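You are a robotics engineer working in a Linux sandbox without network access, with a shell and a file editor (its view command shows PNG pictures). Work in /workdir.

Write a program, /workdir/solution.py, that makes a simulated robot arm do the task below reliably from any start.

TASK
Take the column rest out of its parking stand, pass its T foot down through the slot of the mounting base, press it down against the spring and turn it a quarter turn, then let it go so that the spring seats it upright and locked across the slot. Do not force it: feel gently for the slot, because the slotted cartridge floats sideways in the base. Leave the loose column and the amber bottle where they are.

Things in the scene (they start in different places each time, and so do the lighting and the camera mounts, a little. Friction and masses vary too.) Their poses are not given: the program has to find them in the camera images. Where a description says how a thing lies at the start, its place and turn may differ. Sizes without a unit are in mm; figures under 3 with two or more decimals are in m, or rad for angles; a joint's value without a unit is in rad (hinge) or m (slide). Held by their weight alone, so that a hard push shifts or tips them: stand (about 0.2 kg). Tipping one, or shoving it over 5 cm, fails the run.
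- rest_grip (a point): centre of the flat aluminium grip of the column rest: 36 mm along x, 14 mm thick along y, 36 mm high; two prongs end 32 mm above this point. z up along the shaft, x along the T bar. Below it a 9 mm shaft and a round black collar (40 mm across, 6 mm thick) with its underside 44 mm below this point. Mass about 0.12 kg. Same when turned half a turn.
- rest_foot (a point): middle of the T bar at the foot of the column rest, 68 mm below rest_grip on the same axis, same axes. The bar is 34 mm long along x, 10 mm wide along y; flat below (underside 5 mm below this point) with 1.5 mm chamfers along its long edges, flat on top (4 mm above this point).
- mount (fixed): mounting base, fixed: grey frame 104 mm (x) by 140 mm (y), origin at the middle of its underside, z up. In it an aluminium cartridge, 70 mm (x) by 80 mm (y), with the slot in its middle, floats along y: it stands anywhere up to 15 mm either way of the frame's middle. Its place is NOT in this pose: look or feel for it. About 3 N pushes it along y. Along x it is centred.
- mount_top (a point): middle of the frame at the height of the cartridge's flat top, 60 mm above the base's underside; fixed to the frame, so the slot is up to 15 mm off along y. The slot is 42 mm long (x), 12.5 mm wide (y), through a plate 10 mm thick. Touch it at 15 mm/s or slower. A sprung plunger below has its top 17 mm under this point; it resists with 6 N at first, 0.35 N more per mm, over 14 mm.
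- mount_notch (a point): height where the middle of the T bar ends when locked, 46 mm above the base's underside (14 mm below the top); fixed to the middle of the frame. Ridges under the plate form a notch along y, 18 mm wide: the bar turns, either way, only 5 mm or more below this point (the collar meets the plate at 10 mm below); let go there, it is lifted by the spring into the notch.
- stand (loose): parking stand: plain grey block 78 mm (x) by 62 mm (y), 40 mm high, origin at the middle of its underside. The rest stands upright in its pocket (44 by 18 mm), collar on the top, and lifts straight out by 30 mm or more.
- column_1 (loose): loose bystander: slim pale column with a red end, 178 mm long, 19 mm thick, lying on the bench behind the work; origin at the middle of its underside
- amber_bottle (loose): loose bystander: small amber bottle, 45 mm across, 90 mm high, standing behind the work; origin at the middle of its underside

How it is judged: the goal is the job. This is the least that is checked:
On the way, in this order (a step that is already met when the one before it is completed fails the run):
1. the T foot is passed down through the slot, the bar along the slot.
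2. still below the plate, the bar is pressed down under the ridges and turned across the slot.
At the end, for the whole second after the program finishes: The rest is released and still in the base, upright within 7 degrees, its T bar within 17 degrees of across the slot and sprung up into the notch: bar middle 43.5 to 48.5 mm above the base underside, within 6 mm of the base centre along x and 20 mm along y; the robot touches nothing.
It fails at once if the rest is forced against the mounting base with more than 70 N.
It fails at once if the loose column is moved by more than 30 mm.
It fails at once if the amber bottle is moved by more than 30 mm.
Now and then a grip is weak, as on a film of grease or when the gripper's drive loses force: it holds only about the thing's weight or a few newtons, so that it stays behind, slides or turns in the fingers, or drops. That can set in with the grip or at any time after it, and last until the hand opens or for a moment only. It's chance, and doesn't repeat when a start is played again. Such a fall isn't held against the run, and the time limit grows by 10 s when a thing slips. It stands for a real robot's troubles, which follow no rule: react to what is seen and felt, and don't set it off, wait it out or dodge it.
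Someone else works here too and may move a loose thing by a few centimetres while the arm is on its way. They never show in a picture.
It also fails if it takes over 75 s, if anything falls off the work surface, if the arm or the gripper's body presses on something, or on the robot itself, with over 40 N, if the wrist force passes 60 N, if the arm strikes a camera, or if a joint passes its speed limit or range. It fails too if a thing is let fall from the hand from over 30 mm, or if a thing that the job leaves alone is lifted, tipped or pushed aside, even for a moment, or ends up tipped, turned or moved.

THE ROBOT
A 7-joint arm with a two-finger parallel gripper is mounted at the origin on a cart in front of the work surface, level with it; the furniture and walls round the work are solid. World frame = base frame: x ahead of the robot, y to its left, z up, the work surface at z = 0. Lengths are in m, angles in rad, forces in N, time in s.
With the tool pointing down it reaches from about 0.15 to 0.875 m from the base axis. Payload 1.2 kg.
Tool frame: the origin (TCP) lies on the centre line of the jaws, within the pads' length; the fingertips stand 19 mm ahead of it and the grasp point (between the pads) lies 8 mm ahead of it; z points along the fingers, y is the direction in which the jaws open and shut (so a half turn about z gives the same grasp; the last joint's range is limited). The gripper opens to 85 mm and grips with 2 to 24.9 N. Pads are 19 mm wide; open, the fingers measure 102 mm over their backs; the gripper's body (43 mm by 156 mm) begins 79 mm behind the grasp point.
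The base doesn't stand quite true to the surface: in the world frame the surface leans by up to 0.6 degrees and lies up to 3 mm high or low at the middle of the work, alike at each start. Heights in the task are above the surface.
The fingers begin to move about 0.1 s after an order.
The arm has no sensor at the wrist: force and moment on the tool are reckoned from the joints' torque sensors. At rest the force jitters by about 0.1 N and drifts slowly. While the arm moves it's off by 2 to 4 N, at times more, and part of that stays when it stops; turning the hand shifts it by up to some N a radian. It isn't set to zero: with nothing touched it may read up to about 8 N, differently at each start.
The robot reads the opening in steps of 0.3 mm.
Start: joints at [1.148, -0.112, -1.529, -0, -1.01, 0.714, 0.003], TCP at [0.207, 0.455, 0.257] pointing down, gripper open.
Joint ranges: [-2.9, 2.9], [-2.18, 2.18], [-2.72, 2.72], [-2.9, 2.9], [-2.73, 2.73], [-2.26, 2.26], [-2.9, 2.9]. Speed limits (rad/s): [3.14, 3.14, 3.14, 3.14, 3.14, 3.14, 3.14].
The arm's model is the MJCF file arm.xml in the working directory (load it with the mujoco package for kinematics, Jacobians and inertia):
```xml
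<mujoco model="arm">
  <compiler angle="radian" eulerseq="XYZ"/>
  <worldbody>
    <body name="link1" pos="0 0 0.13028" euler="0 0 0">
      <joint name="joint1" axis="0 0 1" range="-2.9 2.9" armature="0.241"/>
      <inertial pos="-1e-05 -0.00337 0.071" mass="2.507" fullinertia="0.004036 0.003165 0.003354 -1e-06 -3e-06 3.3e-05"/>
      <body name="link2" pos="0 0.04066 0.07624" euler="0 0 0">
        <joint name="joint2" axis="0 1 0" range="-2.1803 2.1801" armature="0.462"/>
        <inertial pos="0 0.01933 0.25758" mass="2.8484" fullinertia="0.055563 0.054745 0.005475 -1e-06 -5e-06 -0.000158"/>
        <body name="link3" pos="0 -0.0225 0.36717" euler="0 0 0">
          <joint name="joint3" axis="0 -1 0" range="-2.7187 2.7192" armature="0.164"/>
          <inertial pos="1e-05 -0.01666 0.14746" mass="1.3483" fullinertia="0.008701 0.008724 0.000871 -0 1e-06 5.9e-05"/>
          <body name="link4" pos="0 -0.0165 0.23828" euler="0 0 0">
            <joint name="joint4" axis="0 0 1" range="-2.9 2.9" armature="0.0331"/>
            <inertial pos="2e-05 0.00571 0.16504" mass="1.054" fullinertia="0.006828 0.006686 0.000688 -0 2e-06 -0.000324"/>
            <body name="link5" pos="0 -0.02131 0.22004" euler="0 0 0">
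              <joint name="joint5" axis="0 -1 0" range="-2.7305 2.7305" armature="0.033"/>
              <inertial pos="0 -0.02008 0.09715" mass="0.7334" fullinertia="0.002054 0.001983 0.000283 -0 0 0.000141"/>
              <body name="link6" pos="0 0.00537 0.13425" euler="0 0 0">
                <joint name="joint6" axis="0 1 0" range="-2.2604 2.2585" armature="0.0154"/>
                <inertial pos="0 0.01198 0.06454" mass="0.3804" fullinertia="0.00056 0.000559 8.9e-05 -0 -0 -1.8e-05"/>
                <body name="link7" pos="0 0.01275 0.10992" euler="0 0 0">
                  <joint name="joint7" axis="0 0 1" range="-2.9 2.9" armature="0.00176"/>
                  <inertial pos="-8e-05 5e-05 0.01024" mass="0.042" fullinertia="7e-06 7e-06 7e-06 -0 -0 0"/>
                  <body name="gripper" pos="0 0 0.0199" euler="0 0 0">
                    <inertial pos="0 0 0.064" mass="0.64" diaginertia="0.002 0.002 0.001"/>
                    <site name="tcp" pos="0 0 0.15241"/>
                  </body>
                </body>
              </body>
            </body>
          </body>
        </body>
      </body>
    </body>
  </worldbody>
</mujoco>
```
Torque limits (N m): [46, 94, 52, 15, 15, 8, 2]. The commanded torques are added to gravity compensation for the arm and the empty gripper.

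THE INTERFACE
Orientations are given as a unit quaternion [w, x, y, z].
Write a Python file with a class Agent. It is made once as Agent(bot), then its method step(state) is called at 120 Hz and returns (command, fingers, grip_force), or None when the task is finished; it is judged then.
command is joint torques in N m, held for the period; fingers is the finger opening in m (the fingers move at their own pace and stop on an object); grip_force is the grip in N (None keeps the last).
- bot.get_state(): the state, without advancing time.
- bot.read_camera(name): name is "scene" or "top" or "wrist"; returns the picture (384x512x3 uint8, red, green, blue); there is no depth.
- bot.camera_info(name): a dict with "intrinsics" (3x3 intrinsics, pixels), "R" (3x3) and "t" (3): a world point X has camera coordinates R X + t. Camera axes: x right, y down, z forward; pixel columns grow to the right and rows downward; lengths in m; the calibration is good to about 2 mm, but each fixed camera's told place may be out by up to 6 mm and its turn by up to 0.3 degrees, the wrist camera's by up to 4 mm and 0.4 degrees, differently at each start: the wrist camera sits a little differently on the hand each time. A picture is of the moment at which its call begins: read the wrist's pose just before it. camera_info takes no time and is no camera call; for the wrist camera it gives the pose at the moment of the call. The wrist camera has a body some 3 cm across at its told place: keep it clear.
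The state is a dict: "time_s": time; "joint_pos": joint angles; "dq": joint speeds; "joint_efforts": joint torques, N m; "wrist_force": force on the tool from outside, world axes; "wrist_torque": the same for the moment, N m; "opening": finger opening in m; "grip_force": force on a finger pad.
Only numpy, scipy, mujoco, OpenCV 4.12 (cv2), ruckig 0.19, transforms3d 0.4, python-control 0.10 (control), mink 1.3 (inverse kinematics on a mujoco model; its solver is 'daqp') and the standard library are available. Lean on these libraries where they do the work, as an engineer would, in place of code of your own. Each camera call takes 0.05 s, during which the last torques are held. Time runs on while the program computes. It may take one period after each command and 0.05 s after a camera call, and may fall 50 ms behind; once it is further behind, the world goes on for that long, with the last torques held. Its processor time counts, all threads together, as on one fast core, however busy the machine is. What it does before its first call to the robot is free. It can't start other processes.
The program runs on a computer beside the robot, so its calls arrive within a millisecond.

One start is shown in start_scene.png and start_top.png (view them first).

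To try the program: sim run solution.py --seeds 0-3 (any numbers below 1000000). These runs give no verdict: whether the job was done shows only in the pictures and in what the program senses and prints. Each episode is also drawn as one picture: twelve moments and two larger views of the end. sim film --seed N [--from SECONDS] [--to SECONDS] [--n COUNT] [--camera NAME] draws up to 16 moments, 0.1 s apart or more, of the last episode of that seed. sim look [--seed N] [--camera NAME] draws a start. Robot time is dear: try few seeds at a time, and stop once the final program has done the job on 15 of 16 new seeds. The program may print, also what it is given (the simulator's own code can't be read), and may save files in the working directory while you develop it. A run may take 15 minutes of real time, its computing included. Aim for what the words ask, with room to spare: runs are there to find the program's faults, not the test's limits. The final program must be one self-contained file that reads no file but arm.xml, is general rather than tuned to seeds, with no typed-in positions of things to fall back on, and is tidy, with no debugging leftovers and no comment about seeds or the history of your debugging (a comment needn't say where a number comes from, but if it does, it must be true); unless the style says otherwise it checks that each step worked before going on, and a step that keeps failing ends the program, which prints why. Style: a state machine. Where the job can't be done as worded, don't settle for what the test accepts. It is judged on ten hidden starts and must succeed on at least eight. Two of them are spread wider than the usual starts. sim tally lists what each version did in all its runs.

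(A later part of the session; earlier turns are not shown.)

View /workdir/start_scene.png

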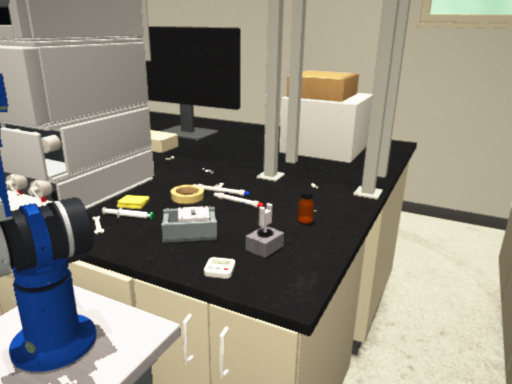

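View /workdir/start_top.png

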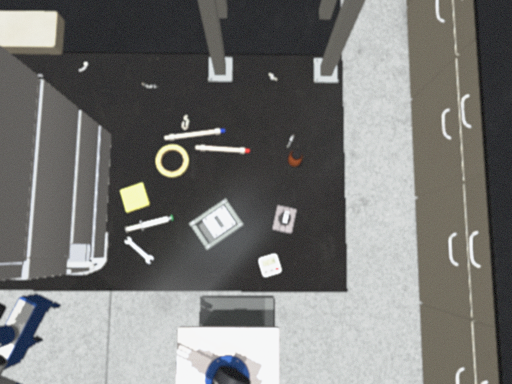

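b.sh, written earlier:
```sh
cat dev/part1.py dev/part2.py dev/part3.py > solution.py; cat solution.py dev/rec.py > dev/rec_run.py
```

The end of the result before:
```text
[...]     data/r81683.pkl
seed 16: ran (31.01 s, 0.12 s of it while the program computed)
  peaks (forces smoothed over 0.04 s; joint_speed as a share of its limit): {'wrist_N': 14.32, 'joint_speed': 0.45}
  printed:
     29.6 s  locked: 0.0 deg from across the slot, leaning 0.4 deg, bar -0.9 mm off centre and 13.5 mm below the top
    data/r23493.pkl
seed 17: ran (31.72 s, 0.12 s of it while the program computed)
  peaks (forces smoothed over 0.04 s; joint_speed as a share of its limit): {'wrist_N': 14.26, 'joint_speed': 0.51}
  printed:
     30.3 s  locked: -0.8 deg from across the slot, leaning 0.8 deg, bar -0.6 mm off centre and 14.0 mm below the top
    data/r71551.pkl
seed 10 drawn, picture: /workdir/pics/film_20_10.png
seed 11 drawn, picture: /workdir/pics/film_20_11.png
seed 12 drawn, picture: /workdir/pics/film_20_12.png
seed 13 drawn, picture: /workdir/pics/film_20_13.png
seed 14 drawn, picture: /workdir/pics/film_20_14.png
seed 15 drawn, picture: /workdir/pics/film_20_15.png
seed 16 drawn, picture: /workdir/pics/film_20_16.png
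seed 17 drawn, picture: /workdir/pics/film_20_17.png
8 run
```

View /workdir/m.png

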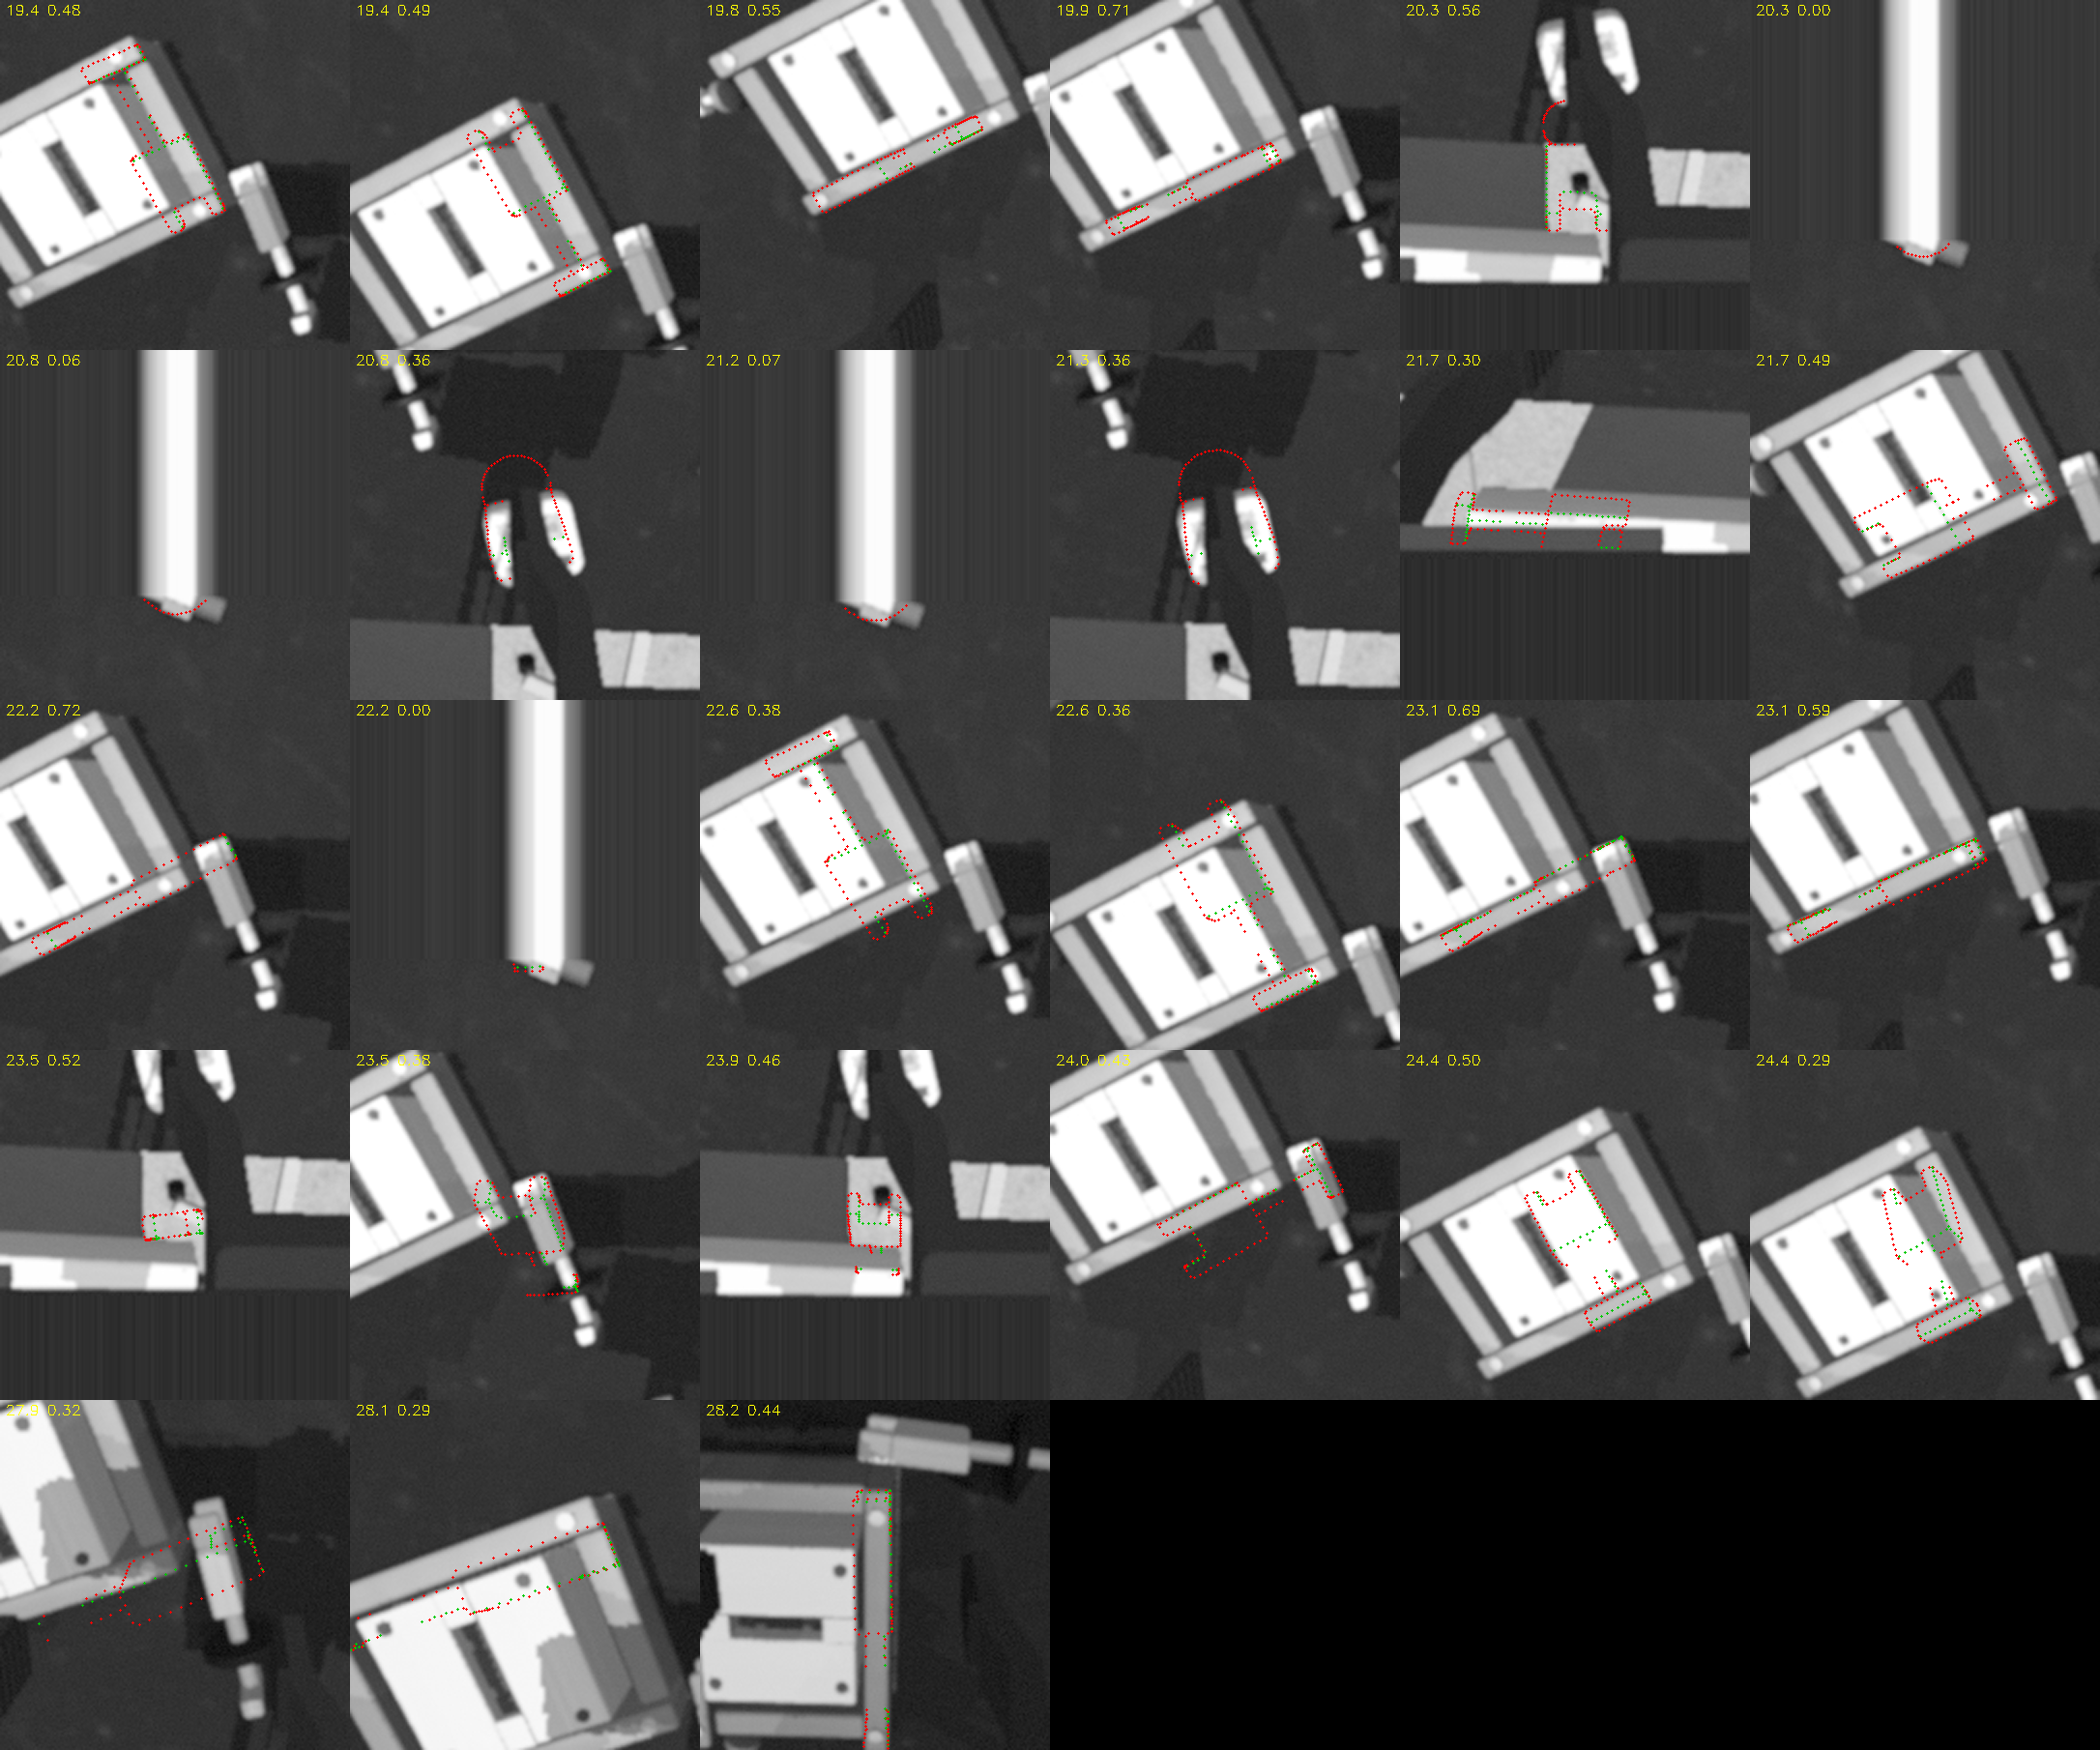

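```bash
cd /workdir; PYTHONPATH=dev python - <<'E'
from ed import *
s=open('dev/part1.py').read()
s=rep(s,'import time\n','import copy\nimport time\n')
s=rep(s,'''    def point_at(''','''    def without(self, frame, points):
        """The same view with the area spanned by these points left out of account."""
        blank = np.zeros(self.grey.shape, np.uint8)
        cv2.fillConvexPoly(blank, cv2.convexHull(self.project(frame, points).astype(np.int32)), 1)
        view = copy.copy(self)
        view.usable = self.usable & (blank == 0)
        return view

    def point_at(''')
s=rep(s,'''    patch = cv2.getRectSubPix(view.grey, (size, size), tuple(map(float, centre)))
''','''    patch, usable = (cv2.getRectSubPix(layer.astype(np.float32), (size, size), tuple(map(float, centre)))
                     for layer in (view.grey, view.usable))
''')
s=rep(s,'strength = contrast','strength = usable * contrast')
open('dev/part1.py','w').write(s)
s=open('dev/part3.py').read()
s=rep(s,'''            model = model_for(posture)
''','''            model = model_for(posture)
            if posture[2, 3] < 20 * MM:  # on the bench: keep the rails of the base from passing for it
                view = view.without(self.base, 1.1 * FRAME.samples[:, :3])
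''').replace('State.SEARCH: 3','State.SEARCH: 4')
open('dev/part3.py','w').write(s)
E
sh b.sh; for p in ".85 8" "1.1 20" ".2 21" ".97 22"; do set -- $p; (cat dev/rec_run.py dev/drop.py; echo DROP=$1) > dev/drop_run.py; sim run dev/drop_run.py --seeds $2; done
```

```bash
cd /workdir; mkdir -p tops; for s in $(seq 100 139); do f=$(sim look --seed $s --camera top | awk '{print $2}'); mv $f tops/$s.png; done
cat > dev/t.py <<'E'
import sys,pickle,glob;sys.path.insert(0,'.');from solution import *;from tools import *
_,P=pickle.load(open('data/p1.pkl','rb'));i=P[0]['info'];T=np.eye(4);T[:3,:3]=i['R'];T[:3,3]=i['t'];I=[]
for f in sorted(glob.glob('tops/*.png')):
    im=cv2.imread(f);v=View(im[...,::-1].copy(),i['intrinsics'],np.eye(4),np.linalg.inv(T));mid=v.intrinsics[:2,2]
    F=run(spot(v,FRAME,turns(pose(v.point_at(mid,PLATE_TOP)),90*DEG,5*DEG),.45));c,=run(search(v,CARTRIDGE,turns(F[0].pose,4*DEG,2*DEG),.02))
    S=[m for m in run(spot(v,PARKED_REST,turns(pose(v.point_at(mid,PARKED)),90*DEG,7.5*DEG),.45)) if distance(m.pose,F[0].pose)>.08]
    B=amber_places(v,.045)
    print(f,[round(m.score,2) for m in F if m is F[0] or distance(m.pose,F[0].pose)>.03][:2],[round(m.score,2) for m in S[:2]],F[0].pose[:2,3].round(2),round(heading(F[0].pose)/DEG),S[0].pose[:2,3].round(2),round(heading(S[0].pose)/DEG),np.round(B,2).tolist())
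    for m,p in((CARTRIDGE,c.pose),(PARKED_REST,S[0].pose)):
        for u in v.edges(m,p).pixels.round().astype(int): im[u[1],u[0]]=(0,0,255)
    I.append(im[120:300,140:370])
grid(I,8)
E
python dev/t.py
```

View /workdir/m.png

```text
seed 8: ran (57.26 s, 0.26 s of it while the program computed)
  peaks (forces smoothed over 0.04 s; joint_speed as a share of its limit): {'wrist_N': 17.47, 'joint_speed': 0.61}
  printed:
    drop 16.1
     16.8 s  CARRY: the rest has slipped out of the fingers
     36.4 s  INSERT: the hold is too far off to press and turn with
     55.8 s  locked: -0.7 deg from across the slot, leaning 0.4 deg, bar 1.5 mm off centre and 13.6 mm below the top
    data/r70473.pkl
seed 8 drawn, picture: /workdir/pics/film_21_8.png
1 run
seed 20: ran (59.32 s, 0.23 s of it while the program computed)
  peaks (forces smoothed over 0.04 s; joint_speed as a share of its limit): {'wrist_N': 13.39, 'joint_speed': 0.51}
  printed:
    drop 15.6333
     16.3 s  CARRY: the rest has slipped out of the fingers
     57.8 s  locked: -0.5 deg from across the slot, leaning 0.8 deg, bar 4.1 mm off centre and 13.7 mm below the top
    data/r78913.pkl
seed 20 drawn, picture: /workdir/pics/film_22_20.png
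1 run
seed 21: ran (24.82 s, 0.1 s of it while the program computed)
  peaks (forces smoothed over 0.04 s; joint_speed as a share of its limit): {'wrist_N': 11.16, 'joint_speed': 0.59}
  printed:
    drop 16.3167
     17.6 s  CARRY: the rest is not recognised between the fingers
     18.5 s  CARRY: the rest is not recognised between the fingers
     19.4 s  CARRY: the rest is not recognised between the fingers
     20.2 s  CARRY: the rest is not recognised between the fingers
     21.0 s  CARRY: the rest is not recognised between the fingers
     21.8 s  CARRY: the rest is not recognised between the fingers
     22.6 s  CARRY: the rest is not recognised between the fingers
     23.4 s  CARRY: the rest is not recognised between the fingers
     23.4 s  giving up at CARRY after 8 tries; last trouble: the rest is not recognised between the fingers
    data/r21434.pkl
seed 21 drawn, picture: /workdir/pics/film_23_21.png
1 run
seed 22: ran (32.7 s, 0.27 s of it while the program computed)
  peaks (forces smoothed over 0.04 s; joint_speed as a share of its limit): {'wrist_N': 2.13, 'joint_speed': 0.51}
  printed:
    drop 14.7917
     15.4 s  CARRY: the rest has slipped out of the fingers
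     20.0 s  REACH: the hand has no room to pick the rest up as it lies
     24.0 s  REACH: the hand has no room to pick the rest up as it lies
     28.1 s  REACH: the hand has no room to pick the rest up as it lies
     31.3 s  REACH: the hand has no room to pick the rest up as it lies
     31.3 s  giving up at SEARCH after 4 tries; last trouble: the hand has no room to pick the rest up as it lies
    data/r53648.pkl
seed 22 drawn, picture: /workdir/pics/film_24_22.png
1 run
```

```text
tops/100.png [0.88, 0.49] [0.57] [0.52 0.06] -15 [ 0.55 -0.15] 15 [[0.67, -0.18, 0.04]]
tops/101.png [0.87, 0.51] [0.57] [0.49 0.01] 15 [ 0.58 -0.16] 33 [[0.67, -0.23, 0.04]]
tops/102.png [0.91, 0.54] [0.57] [0.46 0.01] 0 [ 0.5  -0.31] 10 [[0.67, -0.18, 0.04]]
tops/103.png [0.88, 0.49] [0.59] [0.49 0.02] 30 [ 0.43 -0.15] 13 [[0.57, -0.2, 0.04]]
tops/104.png [0.83, 0.58] [0.59, 0.37] [0.58 0.01] -10 [ 0.51 -0.31] -2 [[0.67, -0.21, 0.04]]
tops/105.png [0.83, 0.54] [0.57] [0.54 0.  ] 15 [ 0.5  -0.19] 15 [[0.66, -0.23, 0.04]]
tops/106.png [0.84, 0.48] [0.63, 0.43] [0.46 0.08] 5 [ 0.54 -0.16] 18 [[0.64, -0.16, 0.04]]
tops/107.png [0.91, 0.5] [0.65] [0.44 0.03] 25 [ 0.52 -0.18] -25 [[0.61, -0.22, 0.04]]
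tops/108.png [0.9, 0.48] [0.63] [ 0.53 -0.02] 0 [ 0.5  -0.24] 18 [[0.61, -0.22, 0.04]]
tops/109.png [0.89, 0.49] [0.6] [0.39 0.07] 0 [ 0.47 -0.23] 0 [[0.58, -0.21, 0.04]]
tops/110.png [0.81, 0.49] [0.6, 0.42] [ 0.44 -0.07] 10 [ 0.52 -0.29] -12 [[0.64, -0.16, 0.04]]
tops/111.png [0.85, 0.49] [0.66] [ 0.4  -0.04] 20 [ 0.53 -0.29] -37 [[0.62, -0.19, 0.04]]
tops/112.png [0.87, 0.5] [0.6, 0.36] [0.44 0.02] -15 [ 0.46 -0.22] -7 [[0.64, -0.19, 0.04]]
tops/113.png [0.87, 0.53] [0.67] [0.57 0.03] 15 [ 0.53 -0.22] -30 [[0.71, -0.19, 0.04]]
tops/114.png [0.9, 0.49] [0.64] [0.41 0.04] 20 [ 0.44 -0.26] -2 [[0.59, -0.17, 0.04]]
tops/115.png [0.87, 0.55] [0.61, 0.32] [ 0.45 -0.08] 30 [ 0.43 -0.33] -22 [[0.63, -0.19, 0.04]]
tops/116.png [0.83, 0.52] [0.59, 0.39] [0.43 0.05] 35 [ 0.35 -0.29] 0 [[0.65, -0.16, 0.04]]
tops/117.png [0.91, 0.56] [0.59] [ 0.47 -0.07] 0 [ 0.56 -0.29] -12 [[0.67, -0.25, 0.04]]
tops/118.png [0.89, 0.54] [0.63] [ 0.51 -0.01] -5 [ 0.37 -0.21] 0 [[0.64, -0.19, 0.04]]
tops/119.png [0.85, 0.5] [0.55] [0.52 0.09] -10 [ 0.48 -0.19] 10 [[0.61, -0.2, 0.04]]
tops/120.png [0.9, 0.5] [0.56] [ 0.59 -0.05] 20 [ 0.52 -0.2 ] 30 [[0.66, -0.19, 0.04]]
tops/121.png [0.86, 0.51] [0.64, 0.43] [0.45 0.01] 15 [ 0.54 -0.2 ] -7 [[0.64, -0.2, 0.04]]
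tops/122.png [0.89, 0.54] [0.57] [0.41 0.06] -5 [ 0.57 -0.26] 35 [[0.66, -0.22, 0.04]]
tops/123.png [0.84, 0.52] [0.6, 0.47] [ 0.61 -0.  ] -10 [ 0.41 -0.2 ] 28 [[0.67, -0.21, 0.04]]
tops/124.png [0.91, 0.52] [0.68, 0.66] [0.41 0.04] 25 [ 0.52 -0.19] -5 [[0.67, -0.28, 0.04]]
tops/125.png [0.85, 0.55] [0.61, 0.35] [0.6 0. ] -10 [ 0.6  -0.21] 8 [[0.76, -0.3, 0.04]]
tops/126.png [0.87, 0.56] [0.61, 0.43] [0.51 0.03] 40 [ 0.44 -0.22] 18 [[0.66, -0.22, 0.04]]
tops/127.png [0.82, 0.57] [0.67, 0.4] [ 0.45 -0.01] 35 [ 0.55 -0.13] -17 [[0.62, -0.21, 0.04]]
tops/128.png [0.85, 0.55] [0.63, 0.39] [ 0.57 -0.09] 5 [ 0.47 -0.22] 13 [[0.67, -0.22, 0.04]]
tops/129.png [0.85, 0.5] [0.56, 0.44] [ 0.45 -0.08] 30 [ 0.55 -0.31] 48 [[0.62, -0.18, 0.04]]
tops/130.png [0.87, 0.55] [0.54] [ 0.5  -0.02] 5 [ 0.49 -0.25] 43 [[0.68, -0.15, 0.04]]
tops/131.png [0.84, 0.5] [0.61] [0.54 0.06] -10 [ 0.5  -0.14] 23 [[0.59, -0.18, 0.04]]
tops/132.png [0.87, 0.55] [0.6] [0.54 0.06] 30 [ 0.47 -0.23] 13 [[0.63, -0.16, 0.04]]
tops/133.png [0.87, 0.53] [0.58, 0.42] [ 0.62 -0.08] 15 [ 0.5  -0.29] 13 [[0.63, -0.23, 0.04]]
tops/134.png [0.89, 0.52] [0.66] [0.53 0.02] 25 [ 0.46 -0.13] -7 [[0.59, -0.27, 0.04]]
tops/135.png [0.85, 0.49] [0.61, 0.42] [0.43 0.02] 35 [ 0.51 -0.08] 40 [[0.67, -0.2, 0.04]]
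tops/136.png [0.9, 0.52] [0.67] [0.52 0.06] 0 [ 0.49 -0.13] -20 [[0.65, -0.21, 0.04]]
tops/137.png [0.88, 0.55] [0.67] [0.53 0.07] 20 [ 0.47 -0.13] -7 [[0.64, -0.22, 0.04]]
tops/138.png [0.84, 0.57] [0.66, 0.44] [ 0.42 -0.01] 35 [ 0.58 -0.14] 5 [[0.68, -0.18, 0.04]]
tops/139.png [0.85, 0.53] [0.59] [0.42 0.07] -15 [ 0.51 -0.16] 10 [[0.62, -0.25, 0.04]]
```

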